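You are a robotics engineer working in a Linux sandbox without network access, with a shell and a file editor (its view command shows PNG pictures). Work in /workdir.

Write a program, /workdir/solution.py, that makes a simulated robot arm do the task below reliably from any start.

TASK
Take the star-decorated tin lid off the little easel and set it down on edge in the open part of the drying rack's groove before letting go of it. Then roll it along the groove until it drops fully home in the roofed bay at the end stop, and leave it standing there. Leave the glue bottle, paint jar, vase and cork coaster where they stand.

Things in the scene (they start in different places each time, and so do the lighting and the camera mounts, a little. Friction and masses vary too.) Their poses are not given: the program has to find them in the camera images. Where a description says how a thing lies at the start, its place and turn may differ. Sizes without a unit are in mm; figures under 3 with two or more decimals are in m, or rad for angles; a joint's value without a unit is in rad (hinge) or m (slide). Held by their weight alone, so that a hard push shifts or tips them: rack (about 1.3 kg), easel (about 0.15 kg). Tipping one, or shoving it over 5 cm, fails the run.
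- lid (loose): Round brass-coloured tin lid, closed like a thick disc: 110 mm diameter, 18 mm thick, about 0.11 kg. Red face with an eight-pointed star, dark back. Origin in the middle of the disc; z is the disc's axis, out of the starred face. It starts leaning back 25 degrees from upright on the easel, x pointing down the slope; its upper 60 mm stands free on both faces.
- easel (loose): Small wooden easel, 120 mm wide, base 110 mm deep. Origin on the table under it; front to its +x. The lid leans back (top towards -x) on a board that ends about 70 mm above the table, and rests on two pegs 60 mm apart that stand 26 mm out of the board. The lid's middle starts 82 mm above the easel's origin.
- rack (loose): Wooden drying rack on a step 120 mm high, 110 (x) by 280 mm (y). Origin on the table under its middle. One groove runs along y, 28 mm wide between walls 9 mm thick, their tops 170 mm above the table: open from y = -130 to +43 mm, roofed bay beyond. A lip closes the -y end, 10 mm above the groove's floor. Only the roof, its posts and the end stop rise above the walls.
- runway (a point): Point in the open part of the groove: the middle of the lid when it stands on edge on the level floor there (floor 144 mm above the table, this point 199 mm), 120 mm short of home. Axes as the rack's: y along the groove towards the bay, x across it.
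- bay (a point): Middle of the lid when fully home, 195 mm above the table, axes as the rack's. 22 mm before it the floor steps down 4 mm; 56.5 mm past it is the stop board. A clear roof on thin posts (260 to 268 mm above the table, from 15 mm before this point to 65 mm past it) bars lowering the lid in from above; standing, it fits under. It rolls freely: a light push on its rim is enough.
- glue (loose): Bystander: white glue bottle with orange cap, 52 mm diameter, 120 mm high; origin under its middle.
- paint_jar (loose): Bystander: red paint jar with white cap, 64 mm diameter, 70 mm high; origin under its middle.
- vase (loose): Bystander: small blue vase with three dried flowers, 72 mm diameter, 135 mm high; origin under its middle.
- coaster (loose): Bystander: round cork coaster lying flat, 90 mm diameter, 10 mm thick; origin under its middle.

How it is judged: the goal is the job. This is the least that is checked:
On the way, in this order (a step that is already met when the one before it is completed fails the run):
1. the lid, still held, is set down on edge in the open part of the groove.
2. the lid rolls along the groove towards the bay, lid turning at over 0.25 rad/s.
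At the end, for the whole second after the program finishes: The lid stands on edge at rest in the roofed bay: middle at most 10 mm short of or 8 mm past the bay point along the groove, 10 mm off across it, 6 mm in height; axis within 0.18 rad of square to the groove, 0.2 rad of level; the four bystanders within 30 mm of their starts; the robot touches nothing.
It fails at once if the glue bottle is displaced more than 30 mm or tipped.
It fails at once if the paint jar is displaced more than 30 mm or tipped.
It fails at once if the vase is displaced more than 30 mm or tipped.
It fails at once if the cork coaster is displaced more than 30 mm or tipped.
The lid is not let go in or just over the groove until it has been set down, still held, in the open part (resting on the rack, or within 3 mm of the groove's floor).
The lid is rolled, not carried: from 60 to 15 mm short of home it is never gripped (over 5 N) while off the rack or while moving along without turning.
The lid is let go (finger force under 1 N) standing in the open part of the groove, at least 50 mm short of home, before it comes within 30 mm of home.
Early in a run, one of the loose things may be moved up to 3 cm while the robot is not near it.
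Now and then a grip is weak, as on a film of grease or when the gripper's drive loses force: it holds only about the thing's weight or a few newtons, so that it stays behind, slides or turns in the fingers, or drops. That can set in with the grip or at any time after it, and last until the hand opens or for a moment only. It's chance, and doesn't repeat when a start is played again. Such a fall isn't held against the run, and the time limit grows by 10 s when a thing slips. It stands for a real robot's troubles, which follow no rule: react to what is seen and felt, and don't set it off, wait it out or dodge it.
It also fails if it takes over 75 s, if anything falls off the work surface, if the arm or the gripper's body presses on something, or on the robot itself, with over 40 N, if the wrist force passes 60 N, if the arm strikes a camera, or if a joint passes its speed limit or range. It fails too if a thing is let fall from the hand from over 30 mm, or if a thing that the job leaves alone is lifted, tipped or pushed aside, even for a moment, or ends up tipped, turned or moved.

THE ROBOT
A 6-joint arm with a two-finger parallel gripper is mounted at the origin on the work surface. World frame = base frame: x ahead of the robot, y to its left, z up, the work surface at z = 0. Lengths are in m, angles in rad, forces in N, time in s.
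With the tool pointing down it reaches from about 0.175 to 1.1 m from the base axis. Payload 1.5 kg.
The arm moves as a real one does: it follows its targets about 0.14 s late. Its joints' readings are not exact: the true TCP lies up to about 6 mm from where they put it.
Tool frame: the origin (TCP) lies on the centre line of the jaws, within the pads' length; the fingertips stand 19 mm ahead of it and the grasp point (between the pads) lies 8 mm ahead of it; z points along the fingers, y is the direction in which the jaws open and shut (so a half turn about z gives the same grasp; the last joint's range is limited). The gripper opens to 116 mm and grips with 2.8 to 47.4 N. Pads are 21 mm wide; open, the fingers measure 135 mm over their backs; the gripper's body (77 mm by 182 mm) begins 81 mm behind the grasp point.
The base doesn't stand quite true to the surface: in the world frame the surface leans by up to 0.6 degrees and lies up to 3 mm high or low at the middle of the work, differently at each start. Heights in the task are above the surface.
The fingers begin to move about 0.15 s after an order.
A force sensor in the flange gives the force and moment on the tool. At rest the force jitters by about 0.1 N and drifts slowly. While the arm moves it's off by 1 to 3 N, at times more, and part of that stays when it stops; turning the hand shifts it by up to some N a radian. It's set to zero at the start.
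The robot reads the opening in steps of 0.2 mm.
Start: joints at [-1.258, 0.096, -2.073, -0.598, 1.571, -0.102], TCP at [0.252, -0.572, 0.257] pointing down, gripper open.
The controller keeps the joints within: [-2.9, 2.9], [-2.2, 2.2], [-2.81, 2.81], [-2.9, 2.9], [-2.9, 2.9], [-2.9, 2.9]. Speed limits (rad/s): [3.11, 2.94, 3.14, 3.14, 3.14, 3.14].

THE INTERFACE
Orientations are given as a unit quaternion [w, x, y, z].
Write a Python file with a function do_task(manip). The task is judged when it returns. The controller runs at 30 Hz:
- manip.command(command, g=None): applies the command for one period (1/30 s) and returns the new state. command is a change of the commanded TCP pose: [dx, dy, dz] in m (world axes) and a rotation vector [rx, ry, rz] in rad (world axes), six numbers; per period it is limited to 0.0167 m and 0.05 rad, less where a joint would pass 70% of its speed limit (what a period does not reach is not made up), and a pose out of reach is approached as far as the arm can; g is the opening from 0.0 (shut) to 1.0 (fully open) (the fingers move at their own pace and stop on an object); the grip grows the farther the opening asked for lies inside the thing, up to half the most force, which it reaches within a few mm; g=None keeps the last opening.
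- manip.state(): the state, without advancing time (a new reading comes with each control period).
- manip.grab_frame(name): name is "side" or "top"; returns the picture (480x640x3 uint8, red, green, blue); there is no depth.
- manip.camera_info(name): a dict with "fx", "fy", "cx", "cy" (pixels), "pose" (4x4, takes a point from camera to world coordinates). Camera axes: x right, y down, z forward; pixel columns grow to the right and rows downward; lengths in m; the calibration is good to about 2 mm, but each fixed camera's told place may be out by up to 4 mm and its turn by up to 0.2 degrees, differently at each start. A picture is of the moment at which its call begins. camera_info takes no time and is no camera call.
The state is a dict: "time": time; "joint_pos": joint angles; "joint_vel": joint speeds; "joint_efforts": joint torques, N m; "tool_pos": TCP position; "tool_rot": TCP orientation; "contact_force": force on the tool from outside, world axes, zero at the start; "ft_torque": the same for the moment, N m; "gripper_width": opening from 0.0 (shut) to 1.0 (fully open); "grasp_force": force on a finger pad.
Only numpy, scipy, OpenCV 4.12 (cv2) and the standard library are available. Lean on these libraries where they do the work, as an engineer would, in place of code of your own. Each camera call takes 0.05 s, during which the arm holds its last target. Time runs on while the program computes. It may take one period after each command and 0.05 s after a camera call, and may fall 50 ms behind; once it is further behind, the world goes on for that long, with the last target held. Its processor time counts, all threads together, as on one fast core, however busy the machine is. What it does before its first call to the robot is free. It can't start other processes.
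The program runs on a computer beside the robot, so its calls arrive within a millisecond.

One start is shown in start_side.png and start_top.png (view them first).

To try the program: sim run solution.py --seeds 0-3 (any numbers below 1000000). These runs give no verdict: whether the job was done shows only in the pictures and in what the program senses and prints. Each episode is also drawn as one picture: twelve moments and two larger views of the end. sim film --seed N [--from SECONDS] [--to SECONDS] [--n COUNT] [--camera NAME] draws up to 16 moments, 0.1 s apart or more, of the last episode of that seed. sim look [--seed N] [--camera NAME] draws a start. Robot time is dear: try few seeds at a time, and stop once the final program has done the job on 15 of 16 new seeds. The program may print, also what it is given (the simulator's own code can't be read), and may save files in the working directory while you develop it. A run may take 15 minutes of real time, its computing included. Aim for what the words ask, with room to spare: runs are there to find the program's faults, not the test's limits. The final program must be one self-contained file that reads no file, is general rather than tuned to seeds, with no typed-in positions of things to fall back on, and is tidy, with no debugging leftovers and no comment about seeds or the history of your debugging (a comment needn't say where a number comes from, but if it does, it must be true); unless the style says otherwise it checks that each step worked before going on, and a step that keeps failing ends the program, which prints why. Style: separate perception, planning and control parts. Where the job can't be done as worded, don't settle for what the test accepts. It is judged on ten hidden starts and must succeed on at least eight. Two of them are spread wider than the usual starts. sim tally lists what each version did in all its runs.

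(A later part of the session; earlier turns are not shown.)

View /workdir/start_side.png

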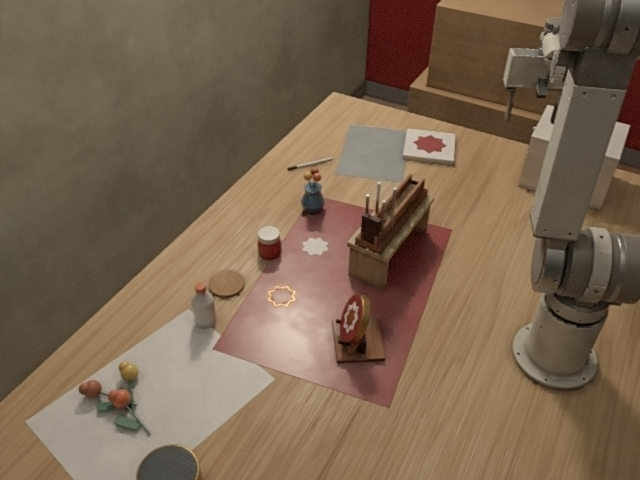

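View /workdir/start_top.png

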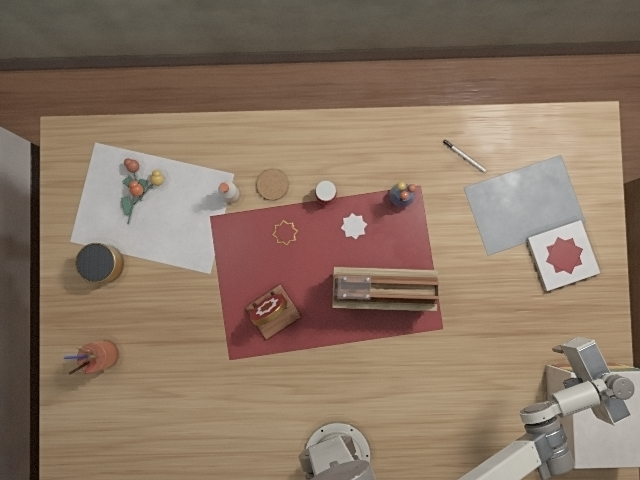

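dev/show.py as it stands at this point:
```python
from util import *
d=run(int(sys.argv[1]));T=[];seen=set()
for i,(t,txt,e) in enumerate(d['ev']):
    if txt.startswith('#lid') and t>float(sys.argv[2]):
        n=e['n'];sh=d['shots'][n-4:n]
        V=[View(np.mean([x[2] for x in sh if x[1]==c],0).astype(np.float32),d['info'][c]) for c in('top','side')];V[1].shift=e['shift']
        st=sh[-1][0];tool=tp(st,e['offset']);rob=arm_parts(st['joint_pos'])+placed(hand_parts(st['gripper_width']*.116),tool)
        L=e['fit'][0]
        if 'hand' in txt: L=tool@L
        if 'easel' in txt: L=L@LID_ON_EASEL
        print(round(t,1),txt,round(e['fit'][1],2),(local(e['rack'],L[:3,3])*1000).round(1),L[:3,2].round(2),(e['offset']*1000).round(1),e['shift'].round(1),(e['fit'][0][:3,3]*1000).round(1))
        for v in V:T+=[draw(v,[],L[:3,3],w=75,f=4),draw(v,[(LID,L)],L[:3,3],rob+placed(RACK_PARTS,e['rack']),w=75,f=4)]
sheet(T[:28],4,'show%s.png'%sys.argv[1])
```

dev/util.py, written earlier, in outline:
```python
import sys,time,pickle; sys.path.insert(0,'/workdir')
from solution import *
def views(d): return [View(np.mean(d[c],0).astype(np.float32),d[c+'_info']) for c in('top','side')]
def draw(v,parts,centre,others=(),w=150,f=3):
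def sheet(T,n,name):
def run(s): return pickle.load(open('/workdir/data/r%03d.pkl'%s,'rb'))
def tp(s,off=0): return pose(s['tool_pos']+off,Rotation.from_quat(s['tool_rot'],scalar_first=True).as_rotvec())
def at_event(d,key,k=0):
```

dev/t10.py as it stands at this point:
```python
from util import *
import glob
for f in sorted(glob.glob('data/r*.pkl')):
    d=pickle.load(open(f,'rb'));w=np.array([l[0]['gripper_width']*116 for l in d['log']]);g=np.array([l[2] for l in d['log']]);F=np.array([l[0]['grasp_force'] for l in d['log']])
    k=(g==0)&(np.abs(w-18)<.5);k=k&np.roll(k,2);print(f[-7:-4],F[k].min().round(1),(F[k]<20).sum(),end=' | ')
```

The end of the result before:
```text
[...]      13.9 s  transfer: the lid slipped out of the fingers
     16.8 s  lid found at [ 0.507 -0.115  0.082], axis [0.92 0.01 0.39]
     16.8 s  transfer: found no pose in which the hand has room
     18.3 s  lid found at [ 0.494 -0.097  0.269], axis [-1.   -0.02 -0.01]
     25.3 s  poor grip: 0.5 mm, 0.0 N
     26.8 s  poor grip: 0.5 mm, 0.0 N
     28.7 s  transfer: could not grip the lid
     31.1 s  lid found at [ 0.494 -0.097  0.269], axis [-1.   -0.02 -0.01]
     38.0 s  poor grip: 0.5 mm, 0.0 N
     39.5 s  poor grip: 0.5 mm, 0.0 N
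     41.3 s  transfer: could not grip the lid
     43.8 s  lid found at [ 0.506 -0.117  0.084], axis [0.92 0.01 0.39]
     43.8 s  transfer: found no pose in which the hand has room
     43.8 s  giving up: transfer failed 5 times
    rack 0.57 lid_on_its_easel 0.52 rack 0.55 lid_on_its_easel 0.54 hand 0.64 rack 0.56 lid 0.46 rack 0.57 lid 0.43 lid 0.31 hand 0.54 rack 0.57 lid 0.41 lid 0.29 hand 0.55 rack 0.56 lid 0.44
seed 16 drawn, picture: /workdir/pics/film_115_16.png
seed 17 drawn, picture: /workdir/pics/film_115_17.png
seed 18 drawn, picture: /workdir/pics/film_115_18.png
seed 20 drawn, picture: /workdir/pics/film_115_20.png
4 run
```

```bash
cd /workdir; python3 dev/show.py 16 0; python3 dev/show.py 17 8;  python3 dev/show.py 18 8; cat > dev/t10.py <<'E'
from util import *
d=run(16);trace(d,14.6,16.4,2);print();trace(d,19.8,21.2,3)
E
python3 dev/t10.py
```

View /workdir/pics/show16.png

View /workdir/pics/film_115_20.png

```text
1.1 #lid on its easel 0.43 [-226.4  528.6   82.5] [0.75 0.51 0.42] [0. 0. 0.] [ 0.3 -2. ] [424.5 245.6  -3.2]
5.7 #lid on its easel 0.41 [-218.3  533.3   74.6] [0.75 0.51 0.42] [0. 0. 0.] [ 0.3 -2. ] [424.5 245.6  -3.4]
14.2 #lid in the hand 0.36 [  5.6 -60.  275.5] [ 1.   -0.09  0.  ] [ 4.1 -5.4 -7.7] [ 0.2 -2.1] [-0.7  0.  39.5]
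17.6 #lid in the hand 0.39 [  1.  -55.4 246.5] [ 1.   -0.09  0.  ] [ 4.1 -5.1 -8.1] [ 0.2 -2.1] [-1.6 -0.  72.3]
22.5 #lid in the hand 0.4 [  0.3 -56.6 282.4] [ 1.   -0.09  0.  ] [ 3.6 -4.7 -7.2] [ 0.2 -2.1] [-1.4 -0.  70.5]
27.5 #lid in the hand 0.4 [  0.7 -55.5 280.2] [ 1.   -0.09  0.  ] [ 3.6 -4.7 -7.6] [ 0.3 -2.1] [-1.5 -0.  69.8]
32.5 #lid in the hand 0.39 [  1.  -57.2 279.2] [ 1.   -0.09  0.  ] [ 4. -5. -8.] [ 0.2 -2.1] [-0.8 -0.  70.1]
11.7 #lid in the hand 0.35 [  0.9 -76.2 255.7] [ 1.   -0.08  0.  ] [-5.3  5.2 -2.4] [-1.3 -4.3] [21.6  0.  56.9]
16.1 #lid in the hand 0.35 [  0.8 -53.9 281.3] [ 1.   -0.08  0.01] [-5.2  5.4 -1.9] [-1.3 -4.3] [20.4  0.  55.9]
24.3 #lid in the groove 0.49 [ -3.7 -50.4 199. ] [ 1.   -0.05  0.  ] [-5.2  5.4 -1.9] [-1.3 -4.3] [464.5 148.4 198.5]
31.8 #lid in the groove 0.54 [ -3.8  65.2 195. ] [ 1.   -0.07  0.  ] [-4.8  3.9 -3.4] [-1.3 -4.3] [473.8 263.6 194.7]
13.8 #lid in the hand 0.38 [  3.9 -54.1 280. ] [ 0.97 -0.25  0.01] [ 0.1  4.  -1.4] [-0.2  1.1] [ 1.4  0.  30.4]
18.0 #lid in the hand 0.36 [  0.6 -54.9 247.1] [ 0.97 -0.25  0.01] [-0.5  4.1 -2.1] [-0.2  1.1] [ 1.   0.  62.1]
25.8 #lid in the groove 0.45 [  2.1 -54.4 198.9] [ 0.97 -0.24  0.02] [-0.5  4.1 -2.1] [-0.3  1.1] [ 521.9 -117.   200. ]
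33.3 #lid in the groove 0.38 [  6.3  65.1 194.9] [ 0.97 -0.23  0.06] [-0.3  3.2 -2.7] [-0.3  1.1] [556.   -2.3 196.5]
14.61 [ 591.6 -357.9  329.2] [-0.3   0.31 -2.14] [-1.6  0.4 -0.8] [0.02 0.08 0.02] w 18.0 f 23.4
14.68 [ 591.5 -357.9  327.8] [-0.45  0.46 -3.16] [-1.5  0.3 -0.4] [0.   0.08 0.02] w 18.0 f 23.4
14.74 [ 591.1 -357.5  324.4] [-0.57  0.57 -3.41] [-0.9  0.1 -0.3] [0.01 0.08 0.01] w 18.0 f 23.4
14.81 [ 590.1 -356.8  318.7] [-0.45  0.45 -2.69] [-1.2  0.4 -1.2] [0.03 0.06 0.01] w 18.0 f 23.4
14.88 [ 588.6 -355.7  311.8] [-0.26  0.25 -1.52] [-1.4  0.2 -0.5] [0.01 0.06 0.01] w 18.0 f 23.4
14.94 [ 587.1 -354.6  305.6] [-0.08  0.08 -0.5 ] [-1.7 -0.  -0.2] [0.03 0.1  0.03] w 19.0 f 0.0
15.01 [ 586.4 -353.9  301.8] [-0.01  0.01 -0.04] [-1.4  1.   0.9] [0.1  0.19 0.02] w 19.3 f 0.4
15.07 [ 586.3 -353.7  300.3] [0. 0. 0.] [-1.3  0.1  0.3] [0.02 0.08 0.02] w 19.5 f 0.0
15.14 [ 586.5 -353.8  300.3] [0. 0. 0.] [-1.5  0.1  0.5] [0.02 0.06 0.03] w 19.5 f 0.0
15.21 [ 586.7 -353.9  300.5] [0. 0. 0.] [-1.7  0.  -0.1] [0.02 0.11 0.03] w 17.8 f 23.7
15.28 [ 586.7 -353.9  300.5] [0. 0. 0.] [-1.6  0.  -0. ] [0.03 0.1  0.04] w 17.8 f 23.7
15.34 [ 586.7 -353.8  300.5] [ 0.    0.   -0.11] [-1.8  0.5  0.1] [0.01 0.13 0.03] w 17.8 f 23.7
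15.41 [ 586.7 -353.8  300.5] [ 0.    0.   -0.41] [-1.6  0.1  0.1] [0.01 0.15 0.01] w 17.8 f 23.7
15.47 [ 586.9 -353.9  300.6] [ 0.    0.   -0.64] [-1.7 -0.1 -0.9] [0.02 0.06 0.03] w 17.8 f 23.7
15.54 [ 587.1 -354.   300.4] [ 0.    0.   -0.66] [-1.8  0.   1.7] [0.03 0.09 0.02] w 17.8 f 23.7
15.61 [ 587.6 -354.4  300.2] [ 0.    0.   -0.66] [-2.7  1.   6.9] [0.2  0.48 0.02] w 17.8 f 23.7
15.68 [ 587.9 -354.7  300.1] [0.   0.   0.03] [-3.   1.1 10.4] [0.29 0.75 0.02] w 17.8 f 23.7
15.74 [ 587.9 -354.7  300.1] [0.   0.   0.41] [-3.5  1.1 10.2] [0.32 0.78 0.03] w 17.8 f 23.7
15.81 [ 587.9 -354.7  300.1] [0.   0.   1.25] [-3.7  1.2 10. ] [0.31 0.77 0.02] w 17.8 f 23.7
15.88 [ 587.9 -354.7  300.1] [0.   0.   2.22] [-3.1  1.2 10.3] [0.29 0.75 0.03] w 17.8 f 23.7
15.94 [ 587.5 -354.3  300.1] [0.   0.   2.84] [-1.8  0.2  9.8] [0.12 0.32 0.04] w 17.8 f 23.7
16.01 [ 586.  -353.2  300.5] [0.   0.   2.97] [-1.3 -0.1 -1.1] [-0.07  0.05  0.04] w 17.8 f 23.7
16.07 [ 584.2 -351.9  302.2] [0.   0.   2.59] [-1.1  0.3 -2. ] [0.04 0.09 0.02] w 17.8 f 23.7
16.14 [ 584.2 -351.9  308.3] [0.   0.   1.75] [-1.   0.3 -2. ] [0.02 0.06 0.02] w 17.8 f 23.7
16.21 [ 585.4 -352.8  316.7] [0.   0.   0.78] [-1.9  0.2 -0.4] [0.01 0.05 0.04] w 17.8 f 23.7
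16.27 [ 586.6 -353.6  324. ] [0.   0.   0.16] [-1.6  0.1 -0.7] [-0.02  0.03  0.02] w 17.8 f 23.7
16.34 [ 587.1 -354.   328.4] [0.  0.  0.1] [-1.4 -0.3 -0.8] [-0.01  0.05  0.02] w 17.8 f 23.7

19.83 [ 586.6 -353.6  310.8] [ 0.    0.   -0.66] [-1.4  0.4 -1.2] [0.03 0.07 0.01] w 17.8 f 23.7
19.93 [ 586.6 -353.6  308.8] [ 0.    0.   -0.66] [-1.2  0.  -0.7] [0.02 0.07 0.03] w 17.8 f 23.7
20.03 [ 586.6 -353.6  306.8] [ 0.    0.   -0.66] [-1.   0.4 -1.1] [0.03 0.07 0.01] w 17.8 f 23.7
20.13 [ 586.6 -353.6  304.9] [ 0.    0.   -0.66] [-1.1 -0.2 -0.7] [0.03 0.07 0.04] w 17.8 f 23.7
20.23 [ 586.6 -353.6  302.9] [ 0.    0.   -0.66] [-1.5  0.1 -0.9] [0.03 0.09 0.03] w 17.8 f 23.7
20.33 [ 586.6 -353.6  300.9] [ 0.    0.   -0.55] [-1.3  0.2 -0.5] [0.02 0.09 0.02] w 17.8 f 23.7
20.43 [ 587.2 -354.1  300.3] [0.  0.  2.7] [-2.7  1.3  5.8] [0.27 0.58 0.02] w 17.8 f 23.7
20.53 [ 587.  -354.5  300.2] [0.   0.   0.41] [-2.3  1.   6.9] [0.35 0.49 0.02] w 17.8 f 23.7
20.63 [ 587.  -354.6  300.3] [0.   0.   1.75] [-2.2  1.3  6.9] [0.38 0.46 0.02] w 17.8 f 23.7
20.73 [ 586.8 -354.5  300.2] [0.   0.   2.84] [-1.6  0.9  9.5] [0.28 0.22 0.03] w 17.8 f 23.7
20.83 [ 584.4 -352.7  300.9] [0.   0.   2.84] [-1.8  0.4 -1.7] [0.04 0.09 0.03] w 17.8 f 23.7
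20.93 [ 583.8 -352.3  308.7] [0.   0.   1.75] [-1.7  0.1 -2.5] [0.01 0.08 0.03] w 17.8 f 23.7
21.03 [ 585.6 -353.6  321.1] [0.   0.   0.41] [-1.6  0.1 -0.9] [-0.    0.07  0.04] w 17.8 f 23.7
21.13 [ 586.7 -354.4  328.7] [0.   0.   0.11] [-1.3  0.3 -0.5] [-0.    0.06  0.02] w 17.8 f 23.7
```

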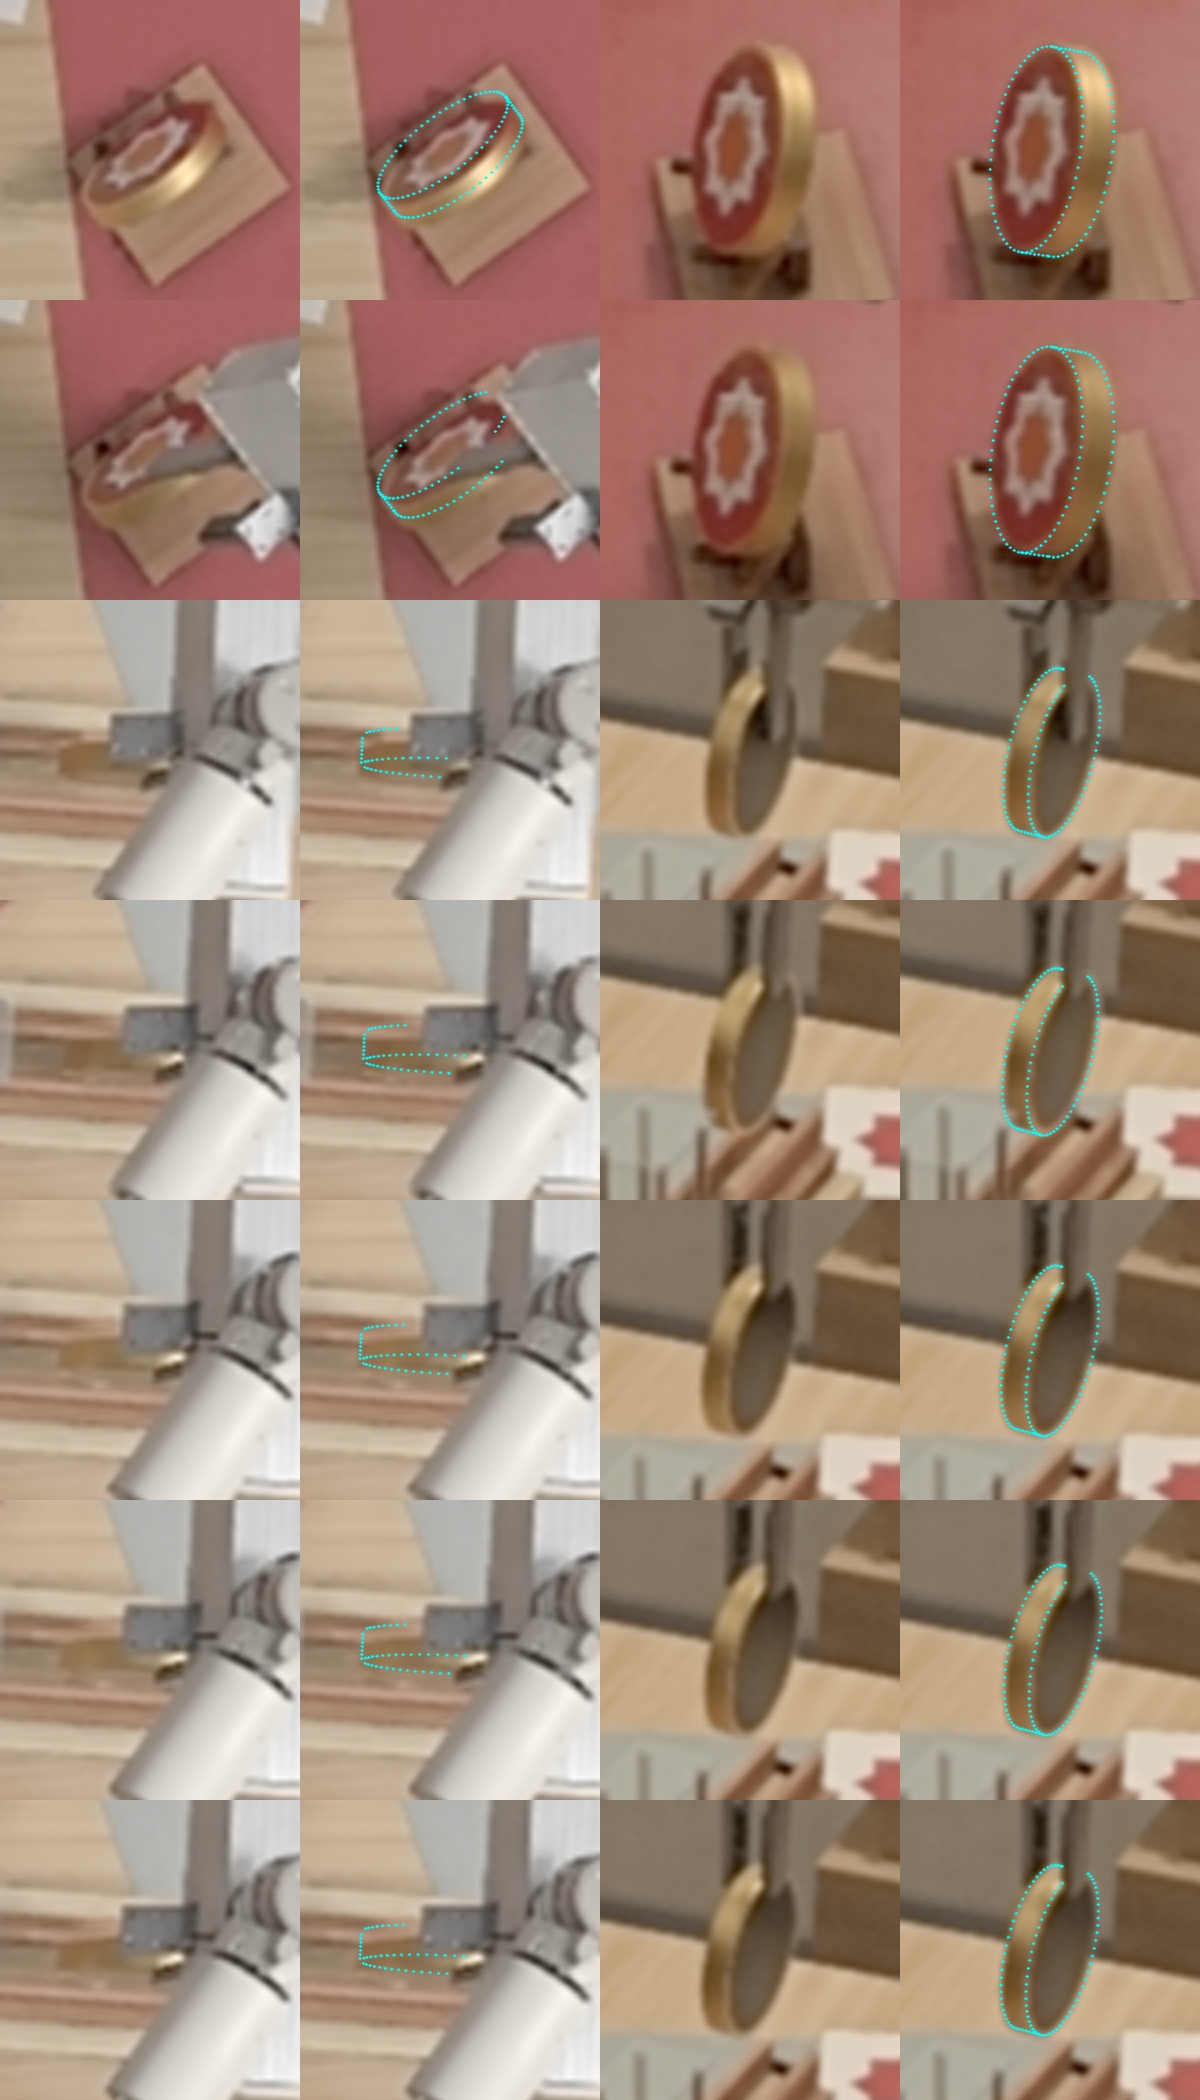

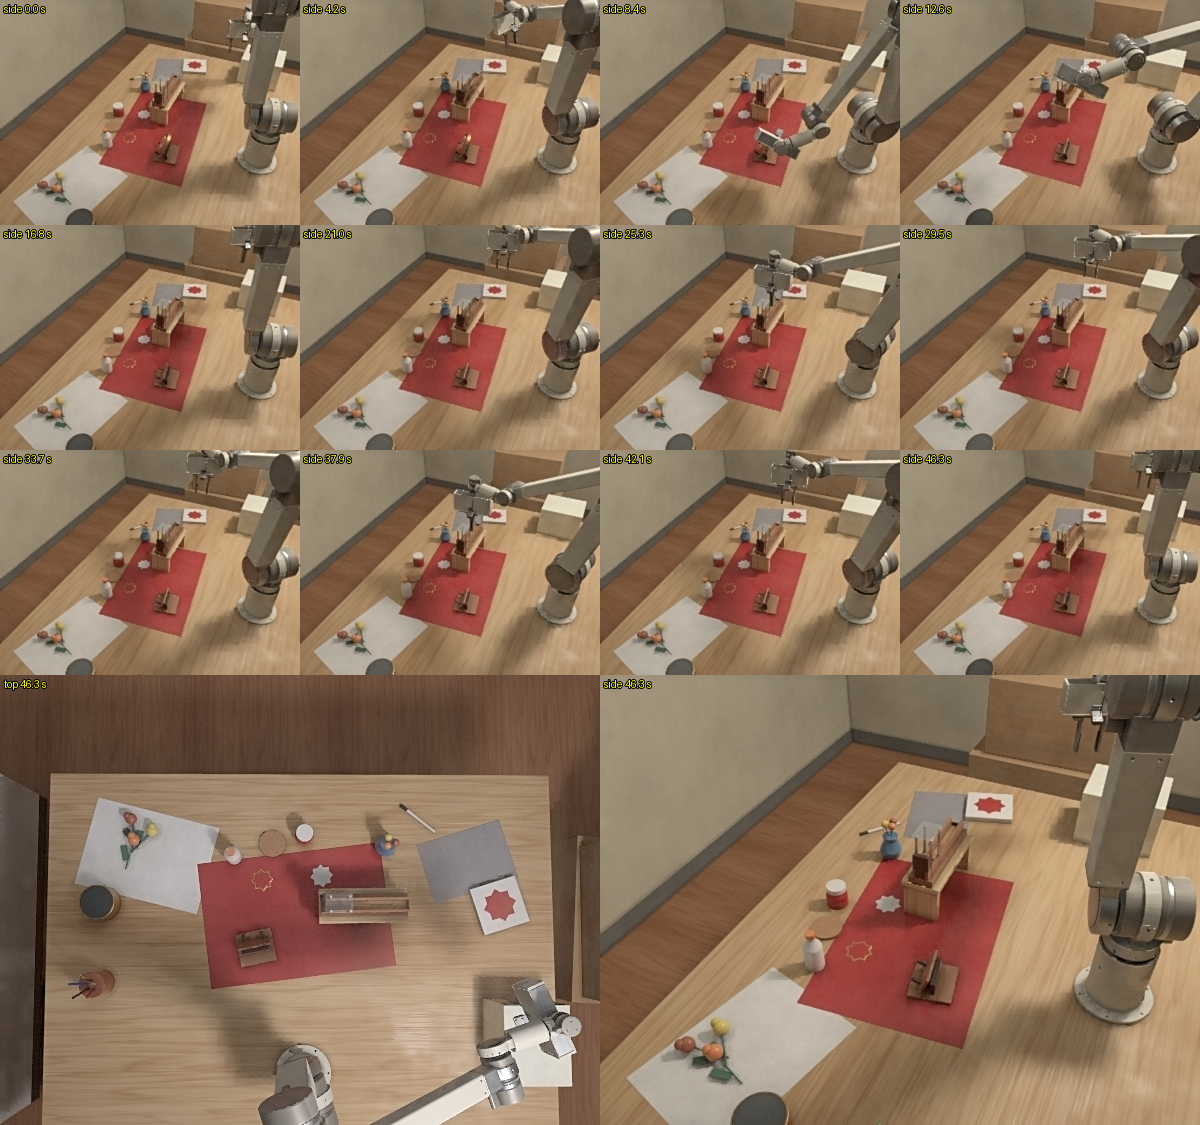

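```bash
cd /workdir; cat > dev/t15.py <<'E'
from util import *
d=run(16);V,e,tool,rob=at_event(d,'#rack',0);V[1].shift=np.zeros(2);V0=views(pickle.load(open('data/s016.pkl','rb')));T=[]
for W in(V,V0):
    ts=table_shift(W);print(ts)
    for g in scan_table(W[0], [(RACK_SKETCH, HERE)], turned(span(np.pi / 2, 0.06)), 0.13, 3):
        a,m,sh=fit_rack(W,roof_end_first(W[0],g),ts);print(a[:2,3].round(4),round(m,3),sh.round(1),[round(refine([v],RACK_PARTS,a,np.zeros(6))[1],2) for v in W])
    W[1].shift=np.zeros(2);a,m,W[1].shift=find_rack(W)
    T+=[draw(v,placed(RACK_PARTS,a),a[:3,3]+UP*.14,w=130,f=7) for v in W]
sheet(T,2,'t15.png')
E
python3 dev/t15.py; sim film --seed 20 --from 13.1 --to 16.1 --n 16 --camera top
```

View /workdir/pics/t15.png

```text
[-3. -1.]
[ 0.602 -0.302] 0.506 [ 0.3 -2. ] [np.float64(0.55), np.float64(0.44)]
[ 0.6084 -0.2326] 0.349 [-0.5 -1. ] [np.float64(0.43), np.float64(0.26)]
[0.6635 0.3456] 0.112 [-0.3  1.2] [np.float64(0.16), np.float64(0.06)]
[-3. -1.]
[ 0.602  -0.3017] 0.547 [-2.1 -1.8] [np.float64(0.55), np.float64(0.53)]
[ 0.6084 -0.2324] 0.36 [-1.4 -2.7] [np.float64(0.43), np.float64(0.29)]
[0.6636 0.3456] 0.11 [-0.4  1.4] [np.float64(0.16), np.float64(0.06)]
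picture: /workdir/pics/part_1_20.png
```

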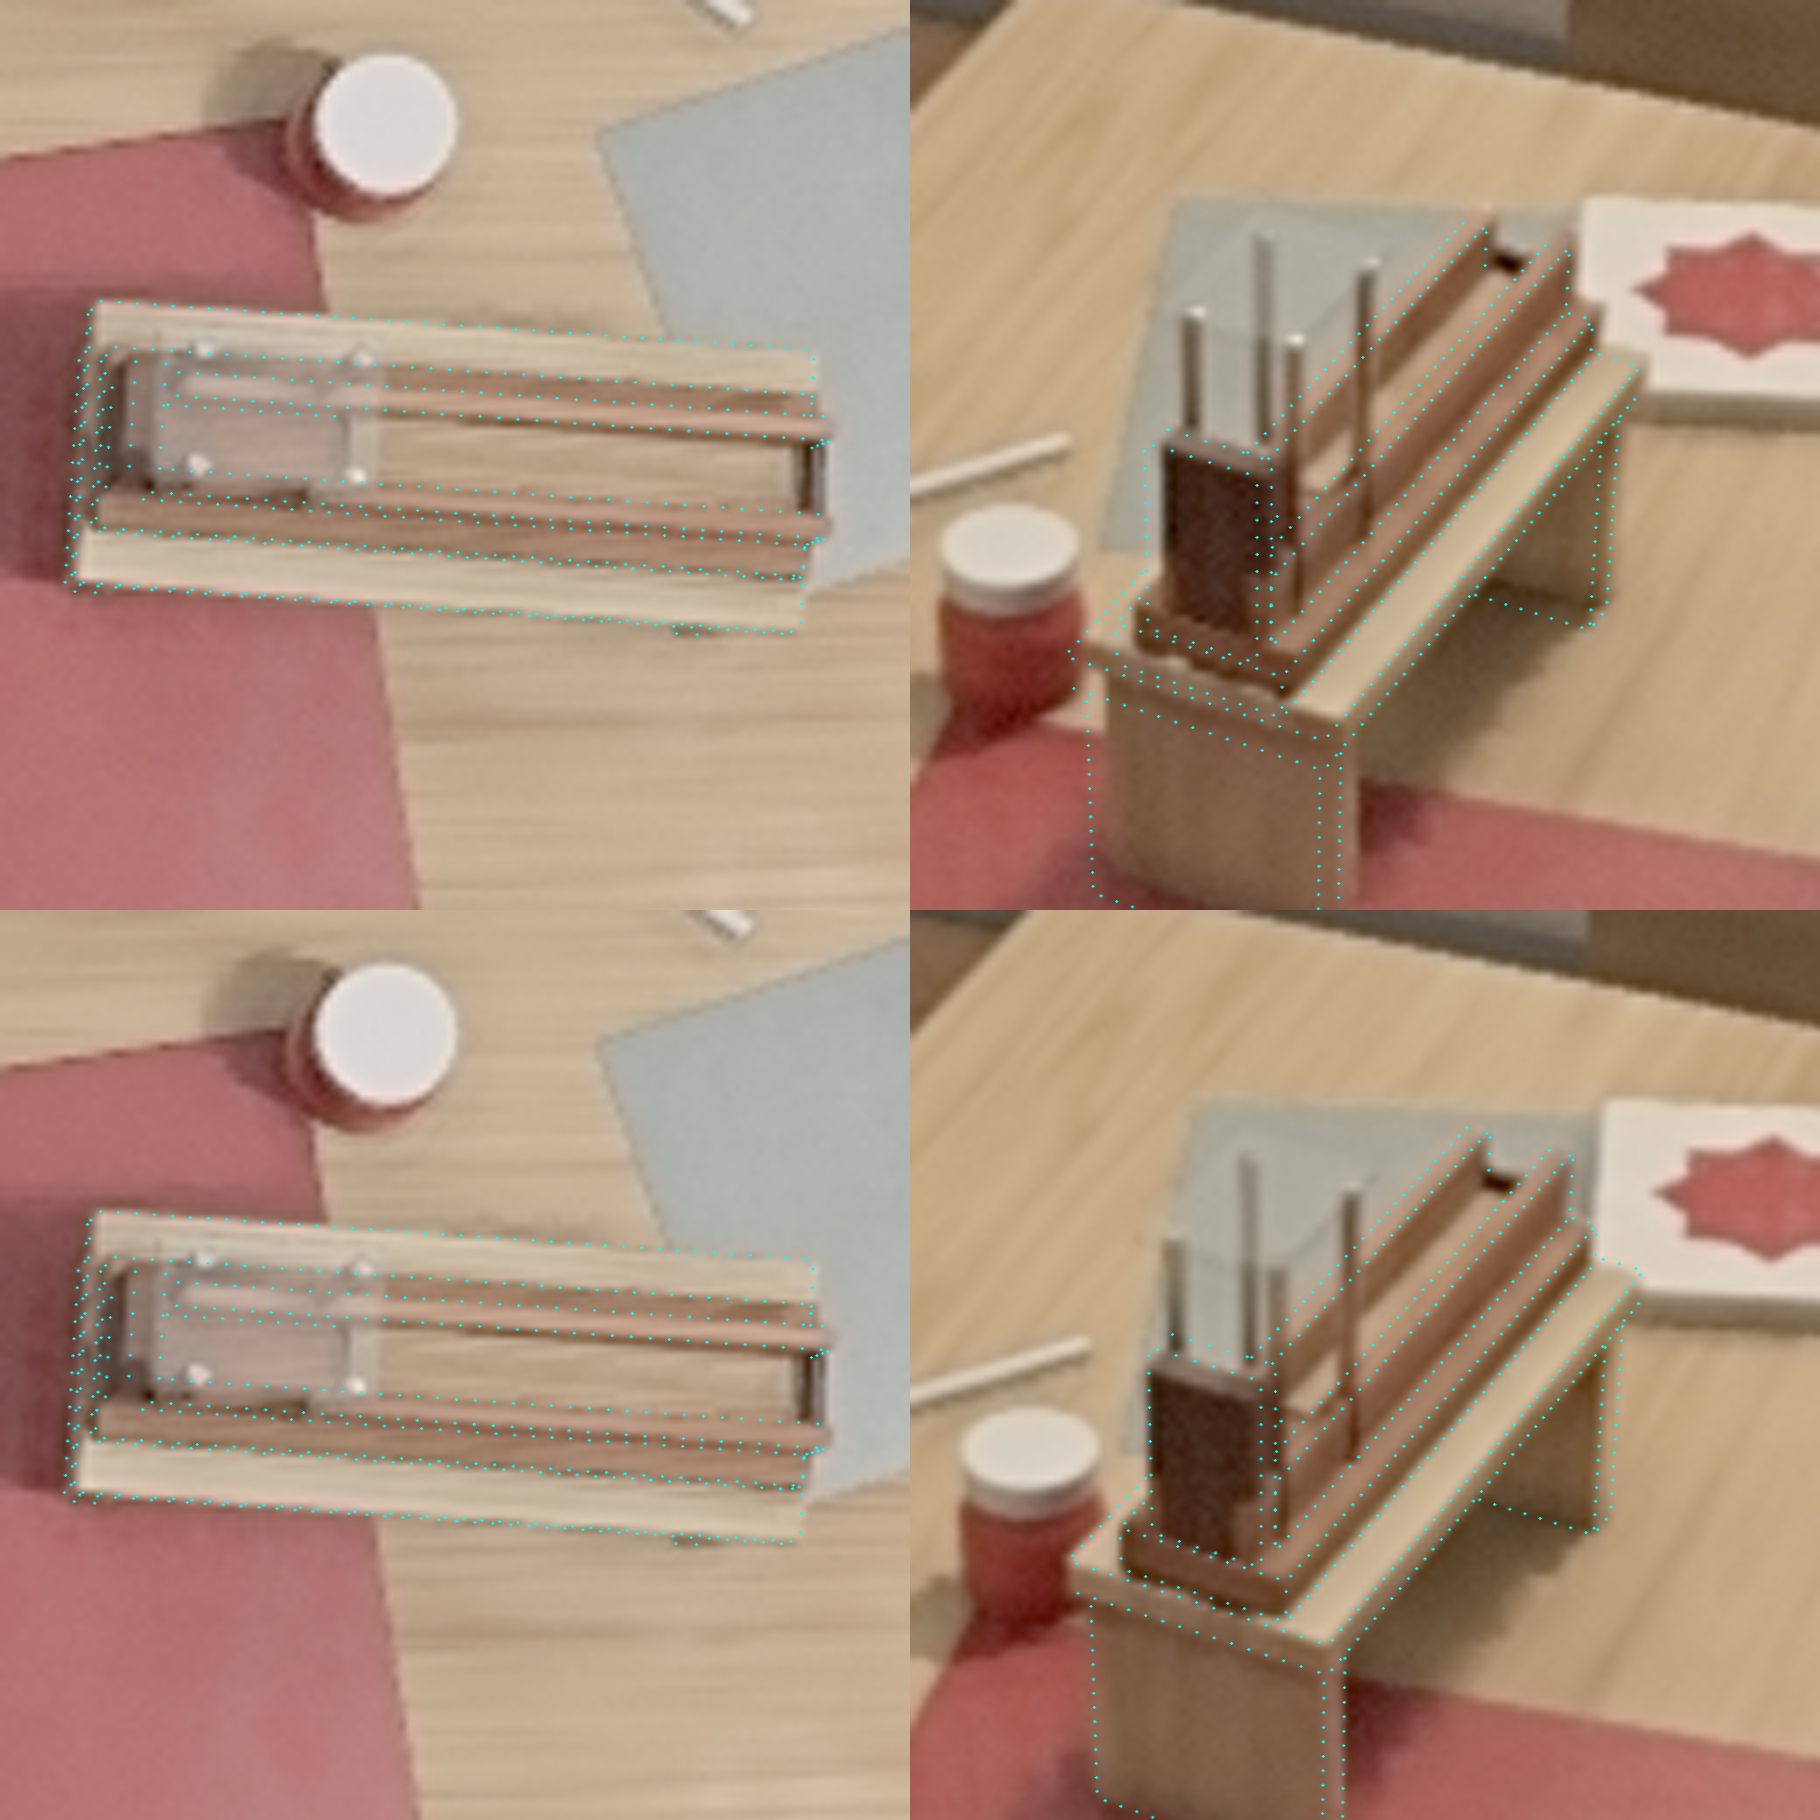

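View /workdir/pics/part_1_20.png

```bash
cd /workdir; cat > dev/t16.py <<'E'
from util import *
for s in (7,8,9,12,13,14,16,17,18,20):
    sh=run(s)['shots'];o=[]
    for i in range(0,len(sh),2):
        a,b=(cv2.blur(x[2],(3,3)) for x in sh[i:i+2]);o.append(int((cv2.absdiff(a,b).max(2)>12).sum()))
    print(s,o)
d=run(20)
for k in range(3):
  V,e,tool,rob=at_event(d,'#lid',2+k);fu=placed(RACK_PARTS,e['rack']);print([(round(refine([v],LID_PARTS,e['fit'][0],np.zeros(6),fu)[1],2),len(v.outline([(LID,e['fit'][0])],fu)[0])) for v in V])
for s in(7,8,9,13):
  d=run(s);V,e,tool,rob=at_event(d,'#lid',2);fu=placed(RACK_PARTS,e['rack']);print(s,[(round(refine([v],LID_PARTS,e['fit'][0],np.zeros(6),fu)[1],2),len(v.outline([(LID,e['fit'][0])],fu)[0])) for v in V])
E
python3 dev/t16.py
```

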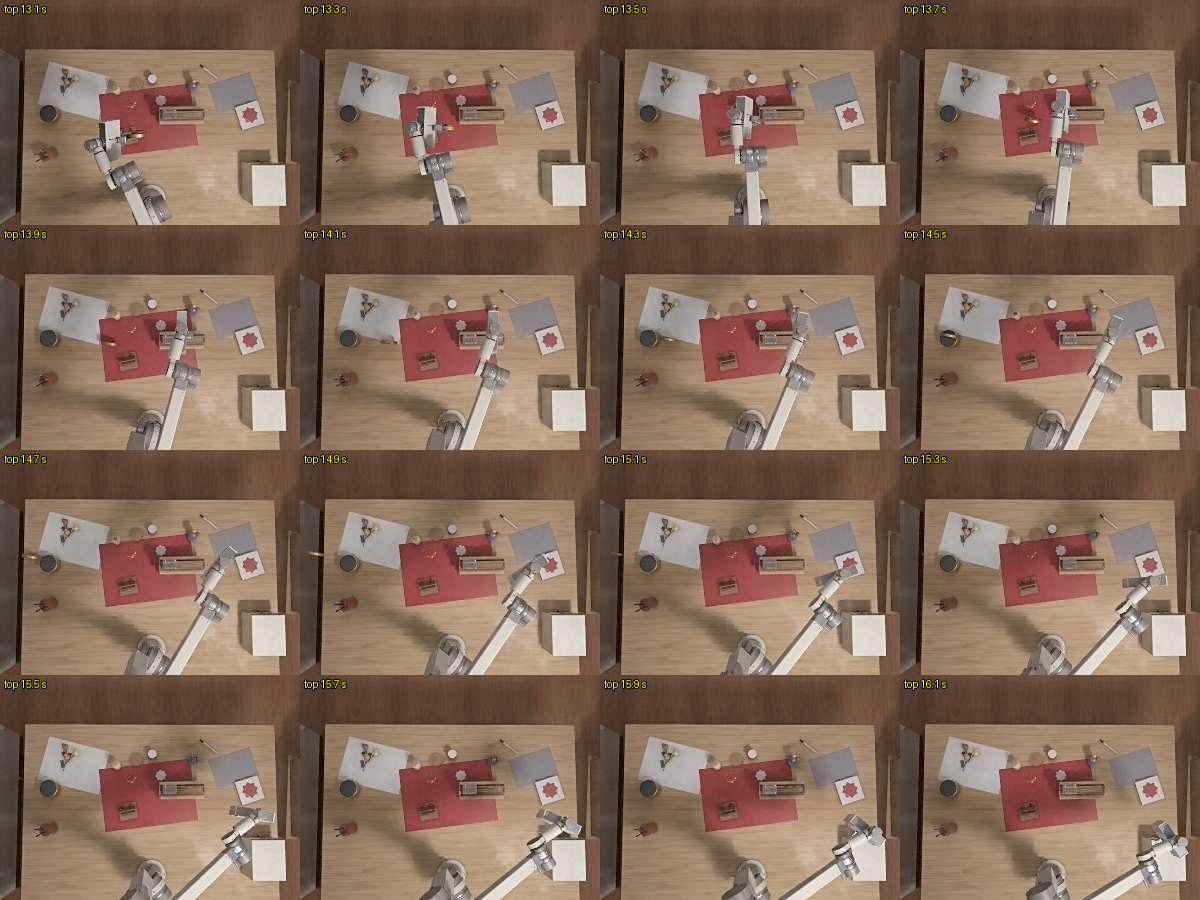

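```text
7 [6, 14, 15, 12, 5, 6, 24, 10, 8, 22, 1, 11, 0, 0]
8 [23, 190, 156, 217, 84, 1, 70, 52, 0, 84, 69, 64, 0, 1]
9 [0, 0, 0, 0, 1, 0, 17, 5, 17, 17, 11, 10, 3, 3, 0, 0]
12 [2, 1, 40, 24, 5, 32, 0, 0, 6, 123, 18, 99]
13 [0, 19, 5, 90, 3, 13, 22, 18, 0, 11, 3, 0, 0, 0, 26, 5, 0, 0]
14 [0, 0, 17, 97, 36, 42, 52, 38, 12, 1]
16 [7, 2, 11, 29, 95, 193, 0, 2, 3, 16, 0, 6, 7, 0]
17 [7, 47, 0, 54, 15, 0, 2, 1, 15, 33, 2, 13]
18 [6, 0, 46, 186, 54, 97, 0, 14, 49, 35, 2, 0]
20 [38, 190, 0, 283, 75, 63, 0, 0, 9, 32, 29, 12, 37, 140, 19, 12]
[(np.float64(0.3), 38), (np.float64(0.47), 51)]
[(np.float64(0.61), 95), (np.float64(0.18), 110)]
[(np.float64(0.26), 95), (np.float64(0.25), 111)]
7 [(np.float64(0.4), 111), (np.float64(0.51), 96)]
8 [(np.float64(0.64), 91), (np.float64(0.43), 78)]
9 [(np.float64(0.54), 91), (np.float64(0.49), 111)]
13 [(np.float64(0.47), 111), (np.float64(0.46), 96)]
```

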